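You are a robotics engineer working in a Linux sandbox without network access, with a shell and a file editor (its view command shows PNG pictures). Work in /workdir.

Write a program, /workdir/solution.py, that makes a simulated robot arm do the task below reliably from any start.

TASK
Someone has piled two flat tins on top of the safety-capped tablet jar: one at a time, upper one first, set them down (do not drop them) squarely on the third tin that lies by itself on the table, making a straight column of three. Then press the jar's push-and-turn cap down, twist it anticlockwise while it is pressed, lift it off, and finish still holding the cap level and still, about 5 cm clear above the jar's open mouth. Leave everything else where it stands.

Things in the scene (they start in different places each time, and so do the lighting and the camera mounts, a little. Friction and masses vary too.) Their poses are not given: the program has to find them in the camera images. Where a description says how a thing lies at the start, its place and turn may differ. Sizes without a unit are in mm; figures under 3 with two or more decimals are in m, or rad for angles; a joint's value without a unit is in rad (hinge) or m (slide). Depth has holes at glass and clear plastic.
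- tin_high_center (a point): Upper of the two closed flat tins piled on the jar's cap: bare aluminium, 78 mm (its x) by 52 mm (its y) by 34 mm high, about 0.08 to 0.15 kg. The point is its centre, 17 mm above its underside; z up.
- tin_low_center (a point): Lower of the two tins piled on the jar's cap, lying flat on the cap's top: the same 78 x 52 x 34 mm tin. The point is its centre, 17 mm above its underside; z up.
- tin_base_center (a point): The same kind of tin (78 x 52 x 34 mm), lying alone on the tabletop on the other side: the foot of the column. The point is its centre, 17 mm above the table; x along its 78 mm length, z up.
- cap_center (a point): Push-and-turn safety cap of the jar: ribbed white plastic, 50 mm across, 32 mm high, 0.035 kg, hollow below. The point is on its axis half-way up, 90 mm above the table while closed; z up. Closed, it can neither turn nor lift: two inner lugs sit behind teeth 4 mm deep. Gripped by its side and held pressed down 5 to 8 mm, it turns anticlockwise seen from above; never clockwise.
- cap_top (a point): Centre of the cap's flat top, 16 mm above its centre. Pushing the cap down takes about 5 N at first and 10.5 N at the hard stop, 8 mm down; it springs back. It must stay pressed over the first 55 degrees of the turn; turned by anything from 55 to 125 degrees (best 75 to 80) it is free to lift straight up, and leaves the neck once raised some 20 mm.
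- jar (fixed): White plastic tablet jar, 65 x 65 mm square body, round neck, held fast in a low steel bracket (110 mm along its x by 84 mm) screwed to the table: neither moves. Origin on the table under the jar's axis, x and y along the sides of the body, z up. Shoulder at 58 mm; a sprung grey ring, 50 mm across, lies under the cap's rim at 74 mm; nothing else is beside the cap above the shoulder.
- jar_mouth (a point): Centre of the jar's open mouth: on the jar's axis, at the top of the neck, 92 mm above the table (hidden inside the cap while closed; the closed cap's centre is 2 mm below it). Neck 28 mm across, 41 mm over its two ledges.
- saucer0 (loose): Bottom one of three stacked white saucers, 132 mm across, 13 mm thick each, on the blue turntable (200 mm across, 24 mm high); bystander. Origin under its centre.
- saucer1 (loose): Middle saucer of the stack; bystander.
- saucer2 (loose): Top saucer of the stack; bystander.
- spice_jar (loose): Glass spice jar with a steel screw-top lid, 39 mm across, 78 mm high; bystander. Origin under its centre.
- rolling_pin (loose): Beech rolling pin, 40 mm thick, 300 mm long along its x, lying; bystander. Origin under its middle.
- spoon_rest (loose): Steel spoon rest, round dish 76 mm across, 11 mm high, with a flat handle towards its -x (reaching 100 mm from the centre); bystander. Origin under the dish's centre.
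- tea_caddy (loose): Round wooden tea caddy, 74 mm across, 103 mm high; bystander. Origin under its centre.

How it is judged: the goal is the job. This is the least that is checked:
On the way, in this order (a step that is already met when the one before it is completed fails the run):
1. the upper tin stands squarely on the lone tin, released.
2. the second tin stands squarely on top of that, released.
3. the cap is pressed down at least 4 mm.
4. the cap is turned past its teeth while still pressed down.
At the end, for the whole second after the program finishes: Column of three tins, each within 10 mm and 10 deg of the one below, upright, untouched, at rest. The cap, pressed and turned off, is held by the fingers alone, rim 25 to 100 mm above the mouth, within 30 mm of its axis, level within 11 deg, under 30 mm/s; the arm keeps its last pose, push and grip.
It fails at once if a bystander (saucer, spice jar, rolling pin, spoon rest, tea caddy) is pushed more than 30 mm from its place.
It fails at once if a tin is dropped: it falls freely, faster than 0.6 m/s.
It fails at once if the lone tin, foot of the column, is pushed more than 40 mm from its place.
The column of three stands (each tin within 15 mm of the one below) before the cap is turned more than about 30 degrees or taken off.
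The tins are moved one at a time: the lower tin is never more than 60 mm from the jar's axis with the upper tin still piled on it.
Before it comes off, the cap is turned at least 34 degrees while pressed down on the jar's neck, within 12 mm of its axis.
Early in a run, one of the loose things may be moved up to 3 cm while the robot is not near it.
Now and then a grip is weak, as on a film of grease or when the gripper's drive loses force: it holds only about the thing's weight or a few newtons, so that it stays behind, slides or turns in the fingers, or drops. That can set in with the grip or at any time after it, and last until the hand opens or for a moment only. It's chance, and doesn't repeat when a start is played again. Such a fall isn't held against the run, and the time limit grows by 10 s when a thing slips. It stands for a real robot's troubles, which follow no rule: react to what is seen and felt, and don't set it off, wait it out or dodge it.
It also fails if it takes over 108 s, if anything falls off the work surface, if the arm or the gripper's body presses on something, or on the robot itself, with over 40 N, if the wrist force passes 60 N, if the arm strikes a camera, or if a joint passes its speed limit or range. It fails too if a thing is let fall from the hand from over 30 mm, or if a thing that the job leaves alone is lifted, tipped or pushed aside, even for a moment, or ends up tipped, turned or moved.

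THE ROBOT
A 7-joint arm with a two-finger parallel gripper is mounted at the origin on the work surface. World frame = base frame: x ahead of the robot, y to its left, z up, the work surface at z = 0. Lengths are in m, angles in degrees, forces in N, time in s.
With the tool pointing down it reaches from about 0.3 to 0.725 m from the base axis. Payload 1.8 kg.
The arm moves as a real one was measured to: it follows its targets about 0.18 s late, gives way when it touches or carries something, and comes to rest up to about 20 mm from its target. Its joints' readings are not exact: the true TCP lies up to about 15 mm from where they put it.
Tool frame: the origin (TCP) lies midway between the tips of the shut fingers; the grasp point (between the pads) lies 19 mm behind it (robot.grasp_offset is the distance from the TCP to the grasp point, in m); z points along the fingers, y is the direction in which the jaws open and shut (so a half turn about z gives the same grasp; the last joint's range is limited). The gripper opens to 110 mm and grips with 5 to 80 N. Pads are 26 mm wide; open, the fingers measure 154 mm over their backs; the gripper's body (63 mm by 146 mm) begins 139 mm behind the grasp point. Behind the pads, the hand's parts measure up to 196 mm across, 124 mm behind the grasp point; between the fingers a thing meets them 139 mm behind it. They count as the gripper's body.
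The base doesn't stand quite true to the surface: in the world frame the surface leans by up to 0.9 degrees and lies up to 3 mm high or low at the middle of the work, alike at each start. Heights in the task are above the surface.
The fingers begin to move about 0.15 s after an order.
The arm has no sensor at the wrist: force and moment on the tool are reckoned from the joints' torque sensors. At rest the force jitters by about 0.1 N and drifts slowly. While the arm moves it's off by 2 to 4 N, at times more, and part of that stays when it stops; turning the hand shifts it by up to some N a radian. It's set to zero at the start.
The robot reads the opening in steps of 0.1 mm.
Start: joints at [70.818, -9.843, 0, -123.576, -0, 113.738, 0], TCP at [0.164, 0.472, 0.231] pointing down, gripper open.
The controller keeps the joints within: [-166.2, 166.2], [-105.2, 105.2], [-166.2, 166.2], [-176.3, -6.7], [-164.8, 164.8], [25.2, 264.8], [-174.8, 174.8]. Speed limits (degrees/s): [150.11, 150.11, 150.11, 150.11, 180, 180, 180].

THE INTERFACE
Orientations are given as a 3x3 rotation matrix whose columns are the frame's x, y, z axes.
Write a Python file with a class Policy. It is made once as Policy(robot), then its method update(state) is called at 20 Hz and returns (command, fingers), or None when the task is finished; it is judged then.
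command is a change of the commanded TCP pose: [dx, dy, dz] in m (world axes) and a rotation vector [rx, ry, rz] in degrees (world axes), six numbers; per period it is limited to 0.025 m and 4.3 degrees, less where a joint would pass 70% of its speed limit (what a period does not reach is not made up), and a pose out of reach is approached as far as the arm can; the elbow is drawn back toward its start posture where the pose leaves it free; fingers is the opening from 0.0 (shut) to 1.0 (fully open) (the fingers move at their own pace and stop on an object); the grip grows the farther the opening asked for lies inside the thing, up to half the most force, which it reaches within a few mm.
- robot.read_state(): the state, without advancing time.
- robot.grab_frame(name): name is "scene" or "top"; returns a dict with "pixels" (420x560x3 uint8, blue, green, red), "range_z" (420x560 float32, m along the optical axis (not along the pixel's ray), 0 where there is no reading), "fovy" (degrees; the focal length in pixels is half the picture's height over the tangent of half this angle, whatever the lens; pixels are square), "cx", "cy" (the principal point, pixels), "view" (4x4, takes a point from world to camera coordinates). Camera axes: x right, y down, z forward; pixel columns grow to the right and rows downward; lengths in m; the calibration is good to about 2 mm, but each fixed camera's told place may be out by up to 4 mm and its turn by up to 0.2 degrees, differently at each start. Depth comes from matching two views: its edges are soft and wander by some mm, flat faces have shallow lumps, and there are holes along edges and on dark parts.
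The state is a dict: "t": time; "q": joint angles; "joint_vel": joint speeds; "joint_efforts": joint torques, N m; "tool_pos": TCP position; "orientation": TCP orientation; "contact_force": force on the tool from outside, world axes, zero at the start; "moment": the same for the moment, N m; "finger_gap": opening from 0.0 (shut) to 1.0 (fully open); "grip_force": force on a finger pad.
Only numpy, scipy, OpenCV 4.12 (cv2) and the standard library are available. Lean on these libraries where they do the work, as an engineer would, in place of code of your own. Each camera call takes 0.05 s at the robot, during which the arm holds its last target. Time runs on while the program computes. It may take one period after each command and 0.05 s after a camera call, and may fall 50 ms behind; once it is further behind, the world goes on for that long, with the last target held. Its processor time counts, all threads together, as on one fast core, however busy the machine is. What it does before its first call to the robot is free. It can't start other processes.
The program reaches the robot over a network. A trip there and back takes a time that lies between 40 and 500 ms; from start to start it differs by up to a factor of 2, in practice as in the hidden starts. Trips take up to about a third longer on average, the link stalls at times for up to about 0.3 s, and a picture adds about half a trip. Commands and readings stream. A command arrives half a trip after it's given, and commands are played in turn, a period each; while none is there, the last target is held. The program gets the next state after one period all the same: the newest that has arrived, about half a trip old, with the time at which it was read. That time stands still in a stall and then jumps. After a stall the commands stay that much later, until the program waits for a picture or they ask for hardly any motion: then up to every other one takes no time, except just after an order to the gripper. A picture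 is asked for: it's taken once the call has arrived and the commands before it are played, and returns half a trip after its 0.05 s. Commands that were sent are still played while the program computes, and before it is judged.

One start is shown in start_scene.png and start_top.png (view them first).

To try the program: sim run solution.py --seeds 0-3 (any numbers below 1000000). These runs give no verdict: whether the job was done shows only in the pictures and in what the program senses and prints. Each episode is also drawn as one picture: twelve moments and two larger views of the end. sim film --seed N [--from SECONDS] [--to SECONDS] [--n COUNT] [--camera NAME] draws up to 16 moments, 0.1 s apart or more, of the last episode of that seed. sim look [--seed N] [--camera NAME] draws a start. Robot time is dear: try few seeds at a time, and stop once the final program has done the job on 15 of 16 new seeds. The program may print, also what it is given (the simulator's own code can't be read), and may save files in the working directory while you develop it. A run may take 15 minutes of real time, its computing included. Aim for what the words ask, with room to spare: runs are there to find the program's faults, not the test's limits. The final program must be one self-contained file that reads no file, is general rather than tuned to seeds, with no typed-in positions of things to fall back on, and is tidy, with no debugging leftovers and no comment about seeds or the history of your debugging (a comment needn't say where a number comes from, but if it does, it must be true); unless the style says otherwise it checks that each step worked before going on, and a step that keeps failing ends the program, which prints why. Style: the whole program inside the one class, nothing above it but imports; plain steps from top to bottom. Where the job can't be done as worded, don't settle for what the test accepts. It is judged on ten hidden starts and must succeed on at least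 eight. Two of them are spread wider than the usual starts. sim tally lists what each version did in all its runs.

View /workdir/start_scene.png

View /workdir/start_top.png

```bash
cd /workdir; ls -la; sim --help; sim run --help; sim look --help; sim film --help; nproc; python3 -c "import numpy,scipy,cv2;print(numpy.__version__,scipy.__version__,cv2.__version__)"
```

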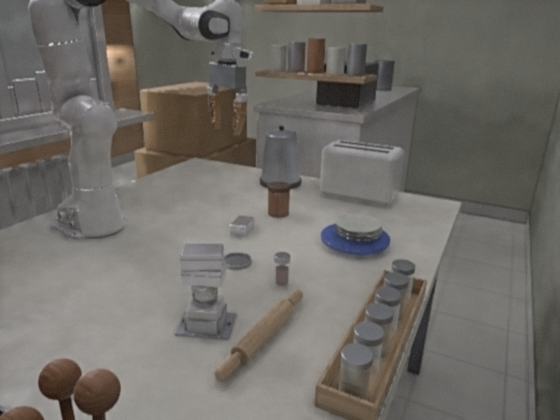

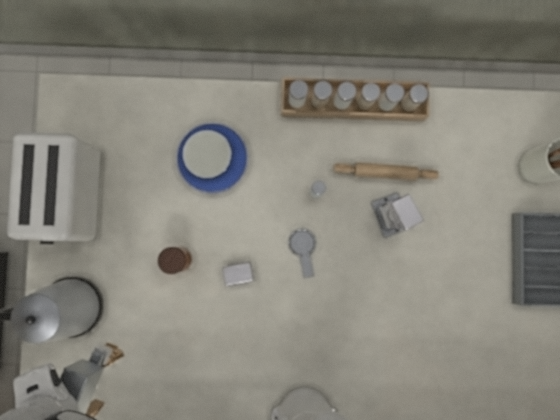

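```text
total 548
drwxr-xr-x  3 agent agent   4096 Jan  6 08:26 .
drwxr-xr-x 23 root  root    4096 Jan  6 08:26 ..
drwxr-xr-x  2 agent agent   4096 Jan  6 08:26 pics
-rw-r--r--  1 agent agent 283119 Jan  1  1970 start_scene.png
-rw-r--r--  1 agent agent 259360 Jan  1  1970 start_top.png
usage: sim [-h] {run,look,film,tally} ...

positional arguments:
  {run,look,film,tally}

options:
  -h, --help            show this help message and exit
usage: sim run [-h] [--seeds SEEDS] [--film] program

positional arguments:
  program

options:
  -h, --help     show this help message and exit
  --seeds SEEDS
  --film
usage: sim look [-h] [--seed SEED] [--camera CAMERA]

options:
  -h, --help       show this help message and exit
  --seed SEED
  --camera CAMERA
usage: sim film [-h] [--seed SEED] [--from START] [--to STOP] [--n N]
                [--camera CAMERA]

options:
  -h, --help       show this help message and exit
  --seed SEED
  --from START
  --to STOP
  --n N
  --camera CAMERA
4
2.3.5 1.16.1 4.12.0
```

```bash
cd /workdir; mkdir -p data; cat > probe.py <<'E'
import numpy as np, pickle, time, os
class Policy:
    def __init__(s, robot):
        s.r=robot
        print([a for a in dir(robot) if not a.startswith('_')], robot.grasp_offset)
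        st=robot.read_state(); print(st)
        fr={'scene':[],'top':[]}
        for i in range(4):
            for n in fr:
                fr[n].append(robot.grab_frame(n)); print(n,robot.read_state()['t'])
        k=len(os.listdir('/workdir/data'))
        pickle.dump((st,fr),open(f'/workdir/data/p_{k}_{os.getpid()}.pkl','wb'))
        for n in fr: print({a:b for a,b in fr[n][0].items() if a not in('pixels','range_z')})
    def update(s,st): return None
E
sim run probe.py --seeds 0-5; ls data pics; sim tally
```

```text
seed 0: ran (4.61 s)
  peaks (forces smoothed over 0.04 s; joint_speed as a share of its limit): {'wrist_N': 0.05, 'joint_speed': 0.0}
  printed:
    ['IKError', 'grab_frame', 'grasp_offset', 'read_state'] 0.0189
    {'t': 0.0, 'q': array([ 7.08160858e+01, -9.40636318e+00,  2.88347547e-03, -1.23548178e+02,
            1.02677576e-04,  1.13754034e+02,  2.84216582e-03]), 'joint_vel': array([-0.17909391, -0.05492736, -0.16033297, -0.00128834,  0.07845396,
            0.25600978,  0.02366919]), 'joint_efforts': array([ -0.0932462 , -28.19479036,  -0.23773566,  25.74319702,
             0.75945231,   2.77649597,  -0.06254712]), 'tool_pos': array([0.16412709, 0.47180959, 0.22757643]), 'orientation': array([[ 3.28594668e-01,  9.44468436e-01, -2.21743831e-03],
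           [ 9.44446790e-01, -3.28602149e-01, -6.39443724e-03],
           [-6.76799914e-03,  6.92548631e-06, -9.99977097e-01]]), 'contact_force': array([0., 0., 0.]), 'moment': array([-0.0044577 , -0.00288341, -0.00670509]), 'grip_force': 0.0, 'finger_gap': 0.9995837104072399}
    scene 0.2667
    top 0.7
    scene 1.0917
    top 1.5
    scene 1.9
    top 2.35
    scene 2.7833
    top 3.1917
    {'fovy': 50.80865760148366, 'cx': 279.53139333139706, 'cy': 214.07564349537637, 'view': array([[ 0.8915245 ,  0.45292552, -0.00652251, -0.53620564],
           [ 0.18797351, -0.38302547, -0.90441   ,  0.02410334],
           [-0.41212866,  0.80507761, -0.42661459,  1.34762441],
           [ 0.        ,  0.        ,  0.        ,  1.        ]])}
    {'fovy': 51.380506357180536, 'cx': 280.9108407725209, 'cy': 214.19967321878264, 'view': array([[-0.00589762, -0.99993848,  0.00939479,  0.07762459],
           [-0.99639122,  0.00508065, -0.08472734,  0.57357123],
           [ 0.08467439, -0.00986058, -0.99635988,  1.20398719],
           [ 0.        ,  0.        ,  0.        ,  1.        ]])}
seed 1: ran (4.4 s)
  peaks (forces smoothed over 0.04 s; joint_speed as a share of its limit): {'wrist_N': 0.05, 'joint_speed': 0.0}
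  printed:
    ['IKError', 'grab_frame', 'grasp_offset', 'read_state'] 0.0189
    {'t': 0.0, 'q': array([ 7.08179070e+01, -9.40469410e+00,  3.43591368e-04, -1.23549991e+02,
            6.17156121e-04,  1.13758852e+02, -7.57652440e-04]), 'joint_vel': array([-0.15383816,  0.00921319,  0.16917728,  0.14812341,  0.10013366,
            0.12491274,  0.0731498 ]), 'joint_efforts': array([ -0.08984198, -28.16945975,  -0.22555831,  25.77335029,
             0.7820165 ,   2.7862247 ,  -0.06294373]), 'tool_pos': array([0.16413376, 0.47182065, 0.22755422]), 'orientation': array([[ 3.28550033e-01,  9.44483948e-01, -2.22446190e-03],
           [ 9.44462485e-01, -3.28557563e-01, -6.36731792e-03],
           [-6.74469335e-03, -8.93829826e-06, -9.99977254e-01]]), 'contact_force': array([0., 0., 0.]), 'moment': array([ 0.00661665, -0.01513859,  0.0044789 ]), 'grip_force': 0.0, 'finger_gap': 0.9995837104072399}
    scene 0.275
    top 0.6167
    scene 0.9667
    top 1.3333
    scene 1.7917
    top 2.1333
    scene 2.525
    top 2.9333
    {'fovy': 50.80865760148366, 'cx': 279.53139333139706, 'cy': 214.07564349537637, 'view': array([[ 8.94396798e-01,  4.47274375e-01,  1.65880143e-05,
            -5.39353271e-01],
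           [ 1.75706024e-01, -3.51318251e-01, -9.19621052e-01,
             3.06380219e-02],
           [-4.11317104e-01,  8.22509040e-01, -3.92806721e-01,
             1.34601511e+00],
           [ 0.00000000e+00,  0.00000000e+00,  0.00000000e+00,
             1.00000000e+00]])}
    {'fovy': 51.380506357180536, 'cx': 280.9108407725209, 'cy': 214.19967321878264, 'view': array([[-0.02016453, -0.99977966,  0.00583234,  0.09830492],
           [-0.99535809,  0.0195256 , -0.09423913,  0.57078991],
           [ 0.09410449, -0.00770556, -0.99553251,  1.22236701],
           [ 0.        ,  0.        ,  0.        ,  1.        ]])}
seed 2: ran (4.37 s)
  peaks (forces smoothed over 0.04 s; joint_speed as a share of its limit): {'wrist_N': 0.05, 'joint_speed': 0.0}
  printed:
    ['IKError', 'grab_frame', 'grasp_offset', 'read_state'] 0.0189
    {'t': 0.0, 'q': array([ 7.08203584e+01, -9.40463177e+00,  1.51494067e-03, -1.23548348e+02,
           -1.36431172e-03,  1.13760313e+02,  4.56096513e-04]), 'joint_vel': array([ 0.10127942,  0.0781226 ,  0.08620512, -0.12719973,  0.07881311,
            0.03678787,  0.01976226]), 'joint_efforts': array([ -0.09370317, -28.19271038,  -0.26341692,  25.74292072,
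             0.7663919 ,   2.77821512,  -0.08994619]), 'tool_pos': array([0.16412058, 0.47184761, 0.22756933]), 'orientation': array([[ 3.28497561e-01,  9.44502318e-01, -2.17357072e-03],
           [ 9.44481114e-01, -3.28504750e-01, -6.32881126e-03],
           [-6.69160521e-03,  2.61025670e-05, -9.99977611e-01]]), 'contact_force': array([0., 0., 0.]), 'moment': array([ 0.00166638,  0.00869361, -0.00473487]), 'grip_force': 0.0, 'finger_gap': 0.9995837104072399}
    scene 0.2917
    top 0.6583
    scene 1.0167
    top 1.425
    scene 1.7833
    top 2.1833
    scene 2.5417
    top 2.9667
    {'fovy': 50.80865760148366, 'cx': 279.53139333139706, 'cy': 214.07564349537637, 'view': array([[ 0.88967908,  0.45545636, -0.03210354, -0.53714544],
           [ 0.16725269, -0.39051766, -0.90527482,  0.02690417],
           [-0.42485017,  0.80003467, -0.42361169,  1.35437167],
           [ 0.        ,  0.        ,  0.        ,  1.        ]])}
    {'fovy': 51.380506357180536, 'cx': 280.9108407725209, 'cy': 214.19967321878264, 'view': array([[ 0.01504426, -0.99932017,  0.03365825,  0.06457254],
           [-0.99593661, -0.01796558, -0.08824682,  0.57729181],
           [ 0.08879152, -0.03219388, -0.99552982,  1.2297485 ],
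           [ 0.        ,  0.        ,  0.        ,  1.        ]])}
seed 3: ran (3.78 s)
  peaks (forces smoothed over 0.04 s; joint_speed as a share of its limit): {'wrist_N': 0.04, 'joint_speed': 0.0}
  printed:
    ['IKError', 'grab_frame', 'grasp_offset', 'read_state'] 0.0189
    {'t': 0.0, 'q': array([ 7.08185920e+01, -9.40495946e+00, -3.04105212e-04, -1.23548555e+02,
            3.06835492e-03,  1.13757892e+02,  1.03038600e-03]), 'joint_vel': array([ 0.01112692,  0.11220907, -0.05138044, -0.08698728, -0.00486172,
           -0.11127069, -0.00276052]), 'joint_efforts': array([ -0.06798599, -28.18189333,  -0.25019209,  25.71978746,
             0.76573335,   2.79291765,  -0.05765712]), 'tool_pos': array([0.16412353, 0.47182997, 0.22756687]), 'orientation': array([[ 3.28595044e-01,  9.44468207e-01, -2.25892984e-03],
           [ 9.44446918e-01, -3.28602805e-01, -6.34161969e-03],
           [-6.73174886e-03, -4.96145279e-05, -9.99977340e-01]]), 'contact_force': array([0., 0., 0.]), 'moment': array([-0.00440367, -0.00612189, -0.00936144]), 'grip_force': 0.0, 'finger_gap': 0.9995837104072399}
    scene 0.225
    top 0.5
    scene 0.85
    top 1.15
    scene 1.4417
    top 1.7667
    scene 2.0583
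    top 2.4
    {'fovy': 50.80865760148366, 'cx': 279.53139333139706, 'cy': 214.07564349537637, 'view': array([[ 0.88847458,  0.45875371, -0.01256806, -0.53593259],
           [ 0.18410916, -0.38138477, -0.90589706,  0.01248913],
           [-0.4203769 ,  0.80255261, -0.42331143,  1.36427137],
           [ 0.        ,  0.        ,  0.        ,  1.        ]])}
    {'fovy': 51.380506357180536, 'cx': 280.9108407725209, 'cy': 214.19967321878264, 'view': array([[ 0.02328562, -0.9997252 , -0.0027043 ,  0.08986518],
           [-0.99796465, -0.02308381, -0.05944497,  0.55508924],
           [ 0.05936621,  0.00408301, -0.99822792,  1.24337242],
           [ 0.        ,  0.        ,  0.        ,  1.        ]])}
seed 4: ran (4.51 s)
  peaks (forces smoothed over 0.04 s; joint_speed as a share of its limit): {'wrist_N': 0.05, 'joint_speed': 0.0}
  printed:
    ['IKError', 'grab_frame', 'grasp_offset', 'read_state'] 0.0189
    {'t': 0.0, 'q': array([ 7.08183362e+01, -9.40461743e+00,  1.00065294e-03, -1.23547095e+02,
            9.97066447e-04,  1.13757768e+02, -2.92181262e-03]), 'joint_vel': array([-0.05631881, -0.06009481, -0.09658687,  0.03944422,  0.06137802,
           -0.0407811 , -0.00320832]), 'joint_efforts': array([ -0.08461284, -28.21321057,  -0.25944872,  25.74756606,
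             0.75421014,   2.81156237,  -0.09608253]), 'tool_pos': array([0.16412824, 0.47183849, 0.22757568]), 'orientation': array([[ 3.28499199e-01,  9.44501644e-01, -2.21835029e-03],
           [ 9.44480383e-01, -3.28506689e-01, -6.33736645e-03],
           [-6.71439593e-03, -1.33685290e-05, -9.99977458e-01]]), 'contact_force': array([0., 0., 0.]), 'moment': array([ 0.0173881 , -0.01248886,  0.01867283]), 'grip_force': 0.0, 'finger_gap': 0.9995837104072399}
    scene 0.3
    top 0.7667
    scene 1.125
    top 1.525
    scene 1.9083
    top 2.3333
    scene 2.7083
    top 3.1
    {'fovy': 50.80865760148366, 'cx': 279.53139333139706, 'cy': 214.07564349537637, 'view': array([[ 0.88268786,  0.46959067, -0.01862101, -0.52733231],
           [ 0.17572394, -0.36653757, -0.9136582 ,  0.04607515],
           [-0.43587067,  0.80320284, -0.40605658,  1.34850156],
           [ 0.        ,  0.        ,  0.        ,  1.        ]])}
    {'fovy': 51.380506357180536, 'cx': 280.9108407725209, 'cy': 214.19967321878264, 'view': array([[ 0.01328719, -0.99988463, -0.00736067,  0.0870911 ],
           [-0.99515583, -0.01250652, -0.09751129,  0.57887539],
           [ 0.09740799,  0.00862067, -0.9952072 ,  1.2232496 ],
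           [ 0.        ,  0.        ,  0.        ,  1.        ]])}
seed 5: ran (4.04 s)
  peaks (forces smoothed over 0.04 s; joint_speed as a share of its limit): {'wrist_N': 0.05, 'joint_speed': 0.0}
  printed:
    ['IKError', 'grab_frame', 'grasp_offset', 'read_state'] 0.0189
    {'t': 0.0, 'q': array([ 7.08187292e+01, -9.40654857e+00,  5.27090611e-04, -1.23551332e+02,
            1.34304039e-03,  1.13755479e+02, -3.47342626e-03]), 'joint_vel': array([-0.09109543, -0.13649495,  0.03522273, -0.00398069,  0.07126688,
           -0.22401238, -0.10334361]), 'joint_efforts': array([ -0.0740475 , -28.21936295,  -0.2362328 ,  25.70812792,
             0.74963917,   2.7719243 ,  -0.05221008]), 'tool_pos': array([0.16411322, 0.47179899, 0.22755435]), 'orientation': array([[ 3.28493439e-01,  9.44503569e-01, -2.25120226e-03],
           [ 9.44481812e-01, -3.28501152e-01, -6.41084782e-03],
           [-6.79459118e-03, -2.02981382e-05, -9.99976916e-01]]), 'contact_force': array([0., 0., 0.]), 'moment': array([-0.00146949,  0.00393337,  0.00630523]), 'grip_force': 0.0, 'finger_gap': 0.9995837104072399}
    scene 0.4417
    top 0.725
    scene 1.025
    top 1.325
    scene 1.6667
    top 1.9833
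    scene 2.2667
    top 2.6667
    {'fovy': 50.80865760148366, 'cx': 279.53139333139706, 'cy': 214.07564349537637, 'view': array([[ 0.89392802,  0.44805145,  0.01194146, -0.55220386],
           [ 0.19254925, -0.35983241, -0.91293232,  0.02579106],
           [-0.40474373,  0.8183951 , -0.40793624,  1.34789292],
           [ 0.        ,  0.        ,  0.        ,  1.        ]])}
    {'fovy': 51.380506357180536, 'cx': 280.9108407725209, 'cy': 214.19967321878264, 'view': array([[-0.01473957, -0.99958842,  0.02461168,  0.08474087],
           [-0.99673682,  0.01273494, -0.0797091 ,  0.56160202],
           [ 0.07936286, -0.02570625, -0.99651429,  1.22292193],
           [ 0.        ,  0.        ,  0.        ,  1.        ]])}
6 run
data:
p_0_867.pkl
p_1_866.pkl
p_2_868.pkl
p_3_870.pkl
p_4_2258.pkl
p_5_2261.pkl

pics:
version 1, probe.py: 6 runs, on seeds 0-5; peak wrist force 0 N, highest fall 0 mm, largest shift of a thing to be left alone 0 mm
The program as it stands hasn't run.
```

```bash
cd /workdir; cat > viz.py <<'E'
import numpy as np,pickle,glob,cv2
def cloud(f):
    h,w=f['range_z'].shape; F=h/2/np.tan(np.radians(f['fovy']/2))
    v,u=np.mgrid[:h,:w]; z=f['range_z']
    P=np.stack([(u-f['cx'])/F*z,(v-f['cy'])/F*z,z],-1)
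    T=np.linalg.inv(f['view']); W=P@T[:3,:3].T+T[:3,3]; W[z==0]=np.nan
    return W
def proj(f,p):
    F=210/np.tan(np.radians(f['fovy']/2)); c=np.asarray(p)@f['view'][:3,:3].T+f['view'][:3,3]
    return np.stack([c[...,0]/c[...,2]*F+f['cx'],c[...,1]/c[...,2]*F+f['cy']],-1)
def hm(W,lo=-.01,hi=.2):
    z=W[...,2]; im=cv2.applyColorMap(np.clip((np.nan_to_num(z)-lo)/(hi-lo)*255,0,255).astype('u1'),cv2.COLORMAP_TURBO); im[np.isnan(z)]=0; return im
if __name__=='__main__':
  for n in('top','scene'):
    rows=[]
    for p in sorted(glob.glob('data/p_*')):
        st,fr=pickle.load(open(p,'rb')); f=fr[n][0]
        rows.append(np.vstack([f['pixels'],hm(cloud(f))]))
    cv2.imwrite(f'v_{n}.png',np.vstack([np.hstack(rows[:3]),np.hstack(rows[3:6])]))
E
python3 viz.py
```

View /workdir/v_top.png

View /workdir/v_scene.png

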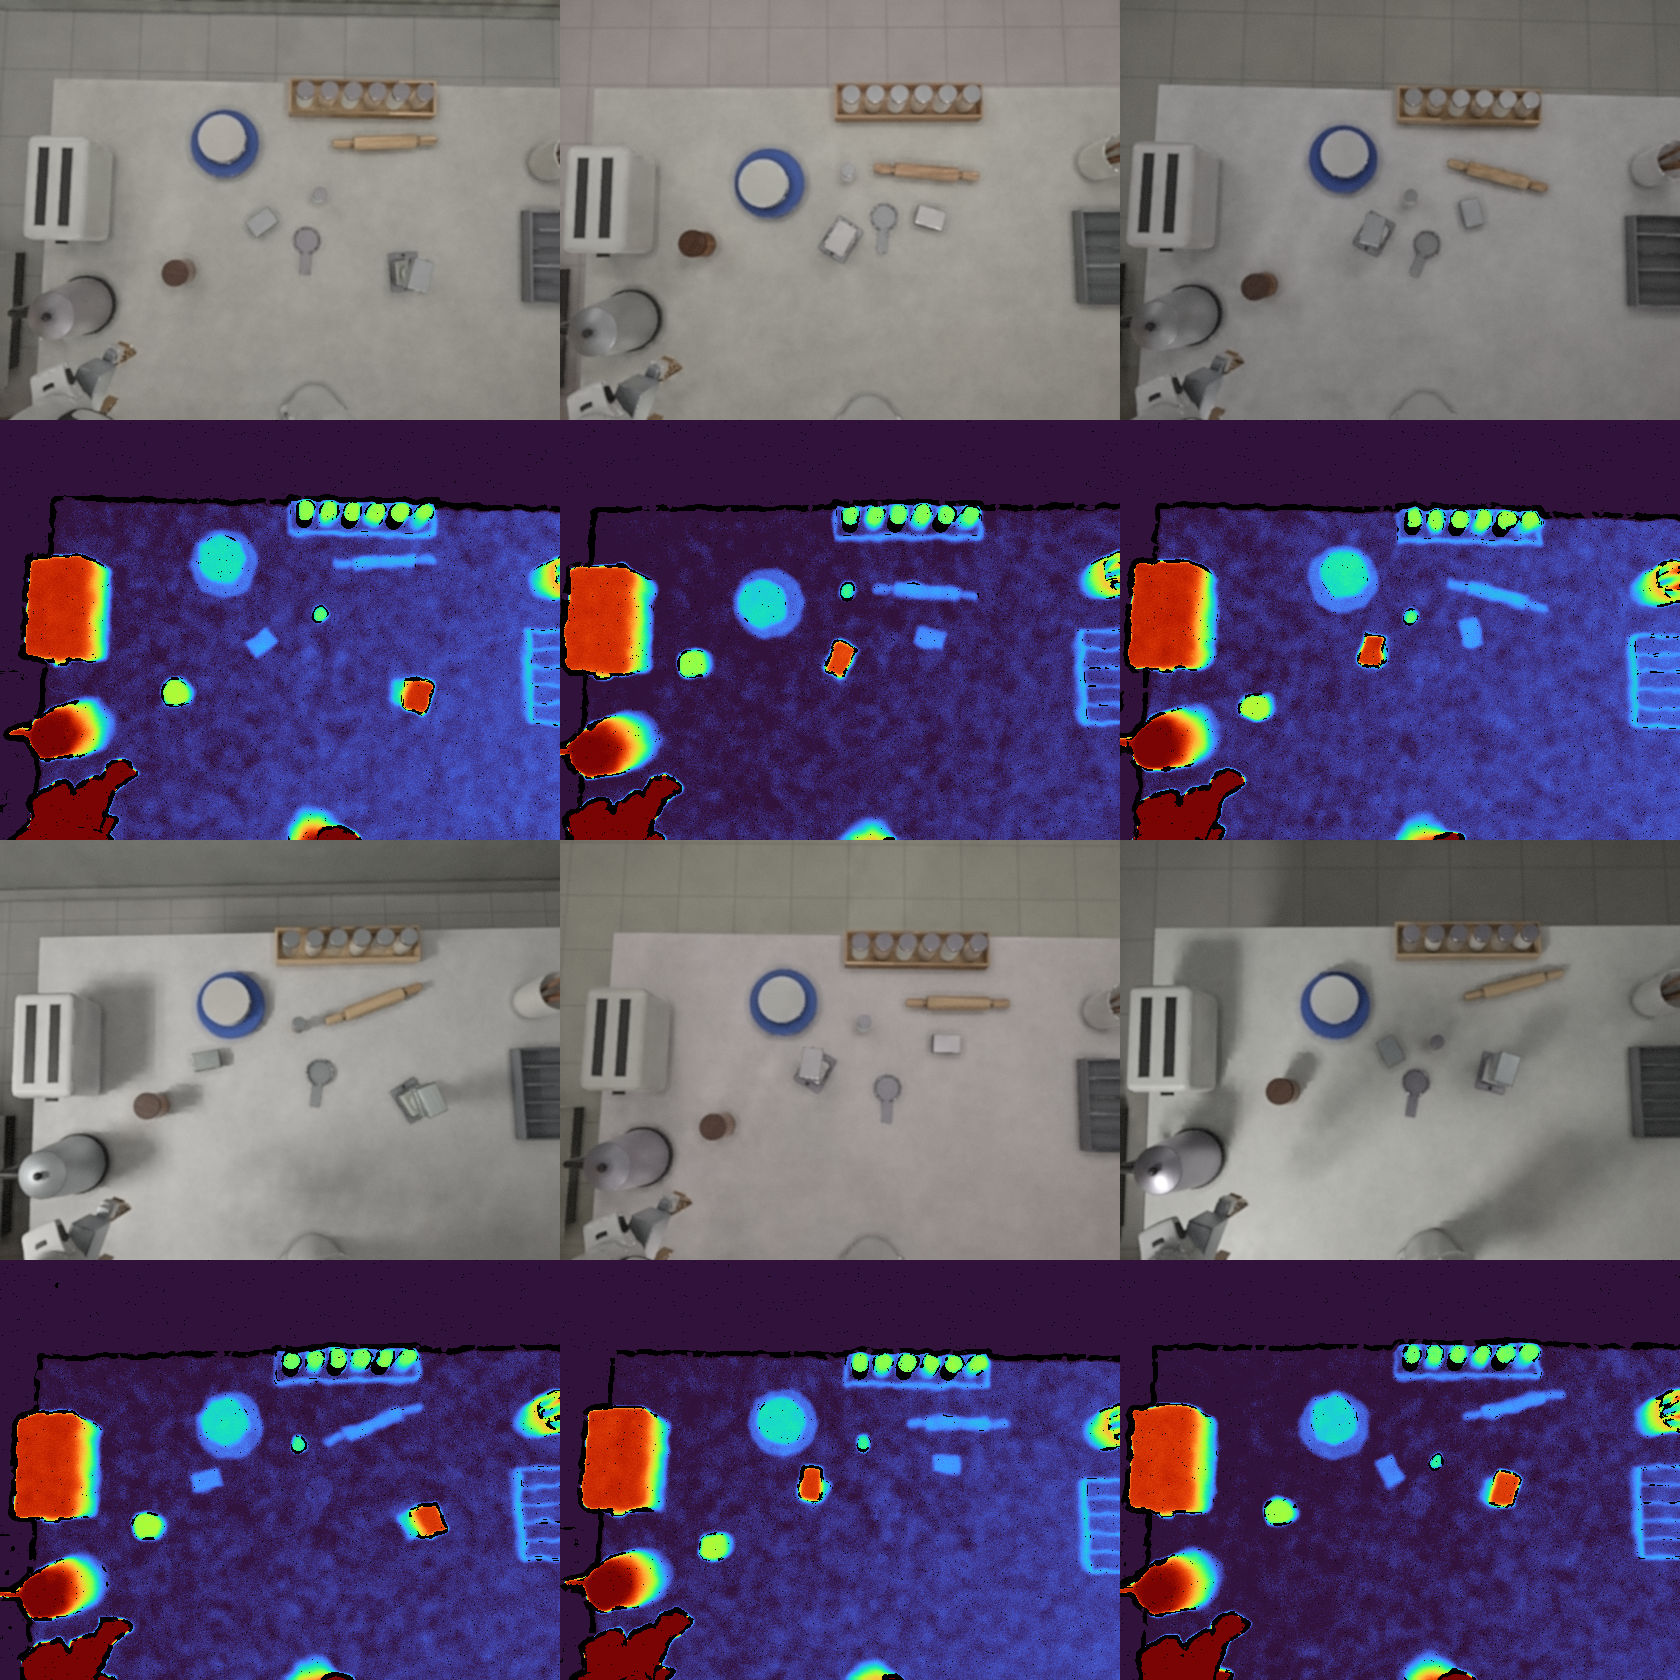

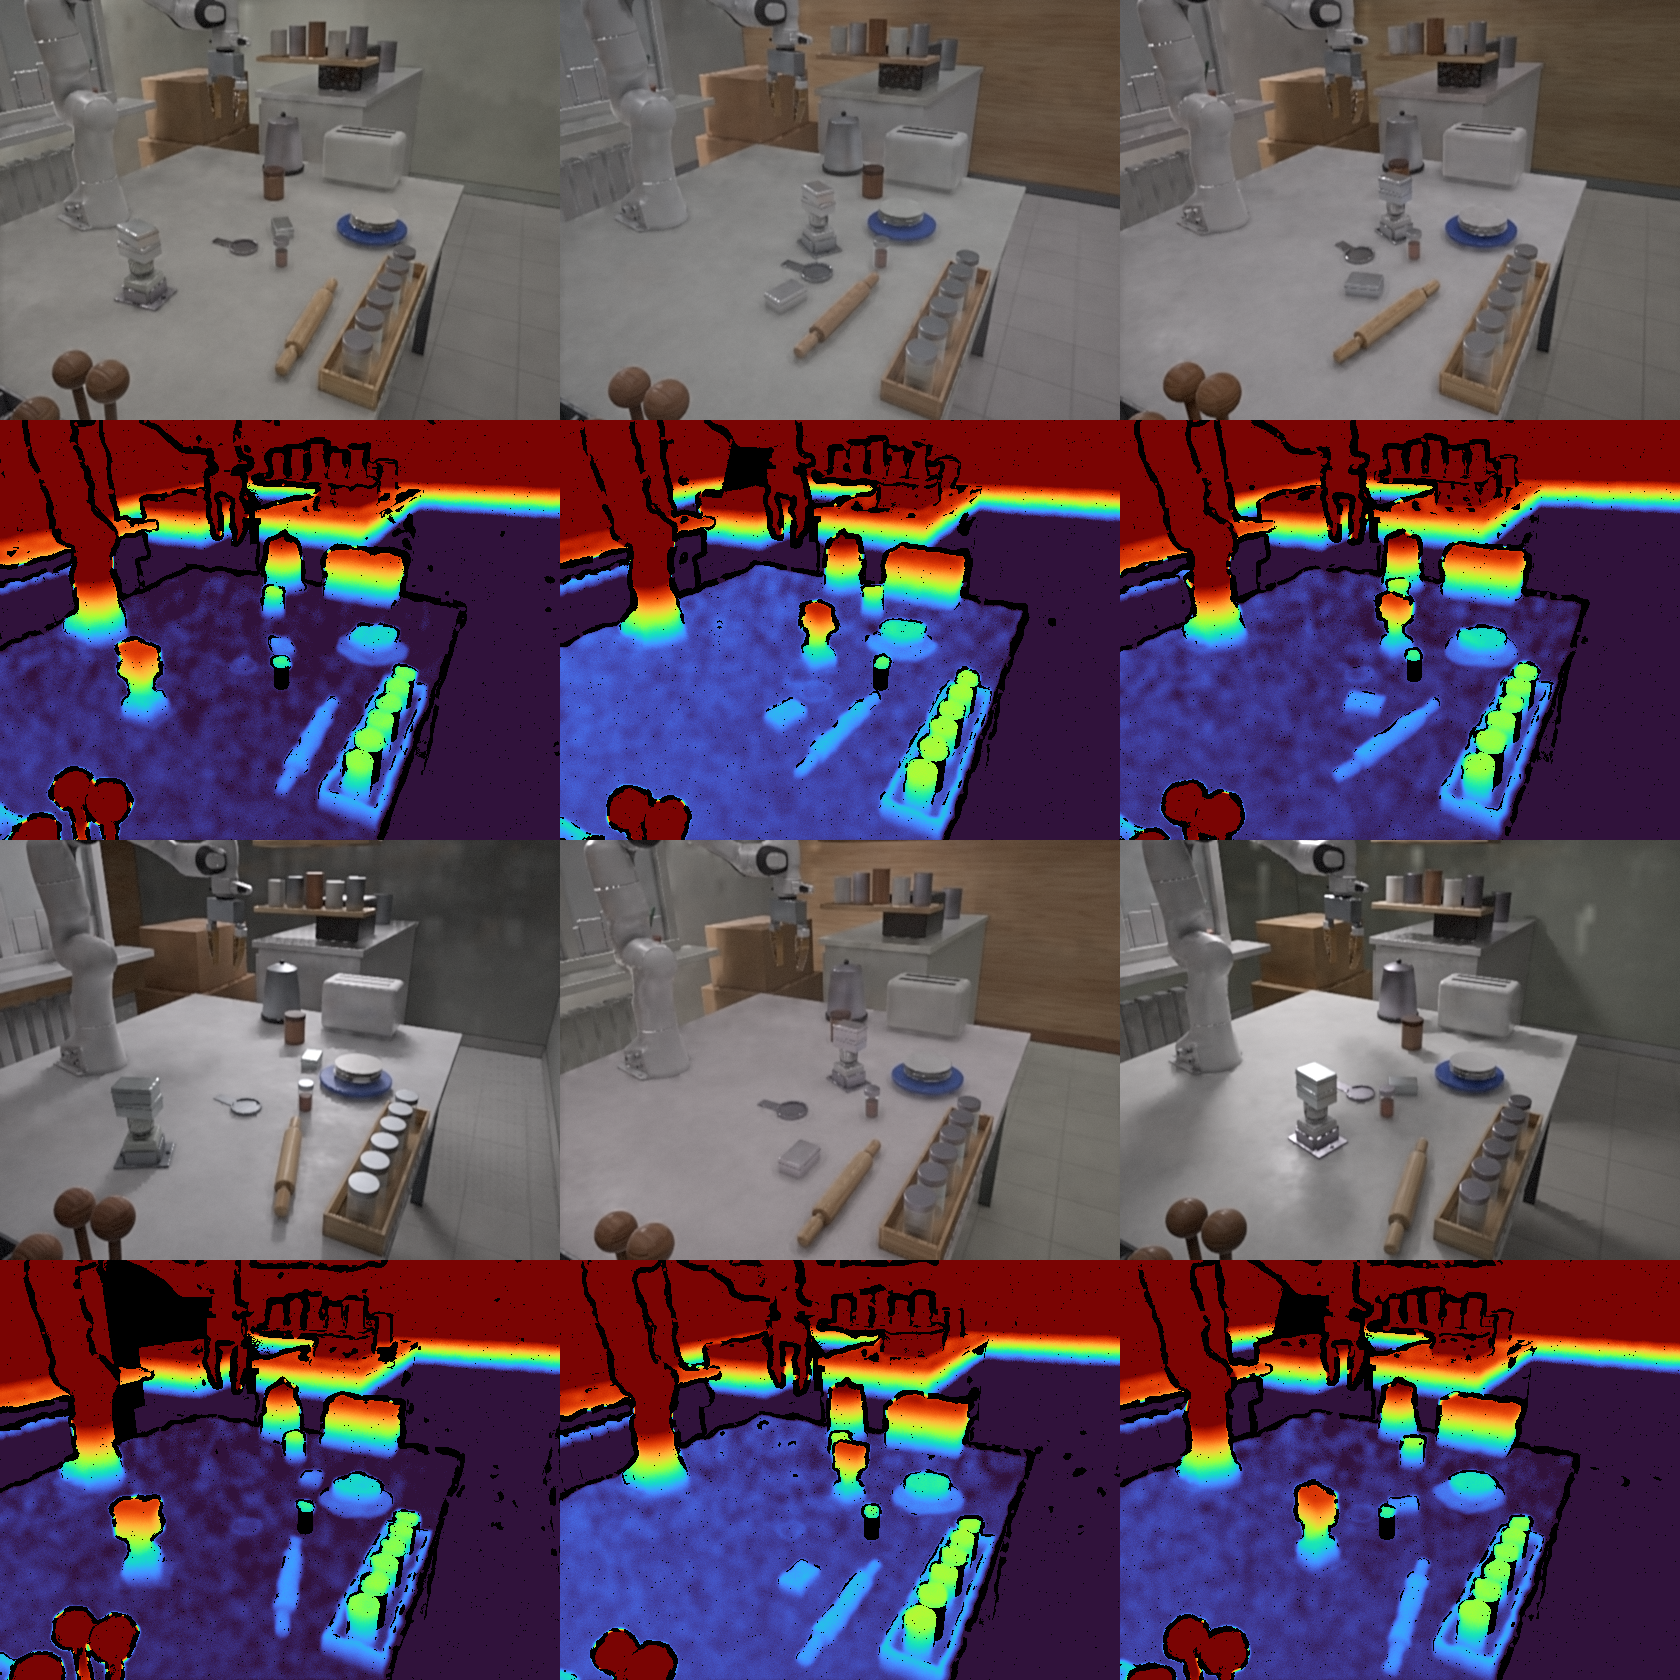

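```bash
cd /workdir; cat > z.py <<'E'
from viz import *
from scipy import ndimage as ni
rows=[]
for p in sorted(glob.glob('data/p_*')):
    st,fr=pickle.load(open(p,'rb')); 
    Ws=[cloud(f) for f in fr['top']]; W=Ws[0]
    roi=(W[...,0]>.3)&(W[...,0]<.75)&(abs(W[...,1])<.35)
    tab=roi&(abs(W[...,2])<.015)
    A=np.c_[W[tab][:,:2],np.ones(tab.sum())]; c=np.linalg.lstsq(A,W[tab][:,2],rcond=None)[0]
    r=[w[...,2]-(w[...,0]*c[0]+w[...,1]*c[1]+c[2]) for w in Ws]
    print(np.round(c,4),np.nanstd(r[0][tab]),np.nanstd(np.mean(r,0)[tab]),np.nanstd((r[0]-r[1])[tab]), np.nanstd(ni.uniform_filter(np.nan_to_num(r[0]-r[1]),5)[tab]))
    row=[]
    for lo,hi in((.16,.19),(.025,.042)):
        m=ni.binary_opening(roi&(ni.median_filter(np.nan_to_num(r[0]),3)>lo)&(r[0]<hi),iterations=1)
        l,n=ni.label(m)
        best=None
        for i in range(1,n+1):
            P=W[l==i]
            if len(P)<150: continue
            rc=cv2.minAreaRect((P[:,:2]*1000).astype('f4'))
            if abs(max(rc[1])-76)<15 and abs(min(rc[1])-50)<15: best=P.mean(0);print('  ',np.round(best,4),np.round(rc[1]),round(rc[2]),np.median(r[0][l==i]))
        if best is None: best=np.array([.5,0,0])
        for cam in('top','scene'):
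            f=fr[cam][0]; u,v=proj(f,best-[0,0,.06*(lo>.1)*(cam=='scene')]).astype(int); s=50 if (cam=='scene' and lo>.1) else 30
            sl=np.s_[v-s:v+s,u-s:u+s]
            row.append(cv2.resize(f['pixels'][sl],(240,240),interpolation=cv2.INTER_CUBIC))
            row.append(cv2.resize(hm(cloud(f),-.01,.2 if lo>.1 else .05)[sl],(240,240),interpolation=0))
    rows.append(np.hstack(row))
cv2.imwrite('v.png',np.vstack(rows))
E
python3 z.py
```

View /workdir/v.png

```text
[-0.0047 -0.0078  0.002 ] 0.00367377096393577 0.002899855141380423 0.004097889716780421 0.0018736619731288555
   [ 0.3976 -0.2447  0.1738] [53. 72.] 73 0.17274721602492668
   [0.5275 0.158  0.0311] [49. 71.] 41 0.03312841819302431
[ 0.0031 -0.005  -0.0072] 0.004629571701401571 0.004076526391999171 0.00400486247532396 0.001943479871873372
   [0.5027 0.0784 0.1653] [45. 73.] 70 0.17196959768518244
   [ 0.561  -0.1738  0.0266] [77. 52.] 79 0.0312526712585173
[-0.0008 -0.0081  0.0006] 0.0037024474657305776 0.0028289908650772906 0.004137164361601349 0.0019456299698977888
   [0.5196 0.1533 0.1722] [49. 69.] 85 0.17340853919357987
   [ 0.5835 -0.125   0.0323] [77. 50.] 11 0.031276898646820143
[-0.0005 -0.0011 -0.0042] 0.004307792236835463 0.003677077427828242 0.004092444179700593 0.0019365561447870399
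   [ 0.4387 -0.2844  0.1685] [71. 50.] 25 0.1738707505383044
   [0.5607 0.302  0.027 ] [49. 77.] 14 0.03195940962455224
[-0.0049 -0.0083  0.0003] 0.003986769957485958 0.0032085045719857028 0.004116789544720868 0.0019542950666289888
   [0.5383 0.17   0.1688] [75. 42.] 1 0.17350239740313203
   [ 0.6119 -0.2082  0.0302] [73. 48.] 86 0.03115497424734194
[ 0.0005 -0.0035 -0.0066] 0.004807268247324821 0.004301838288306346 0.004114251168195375 0.0020152447127283766
   [ 0.5111 -0.1797  0.1669] [51. 77.] 72 0.17365303956609687
   [0.5729 0.1099 0.0239] [79. 47.] 27 0.030712284603369163
```

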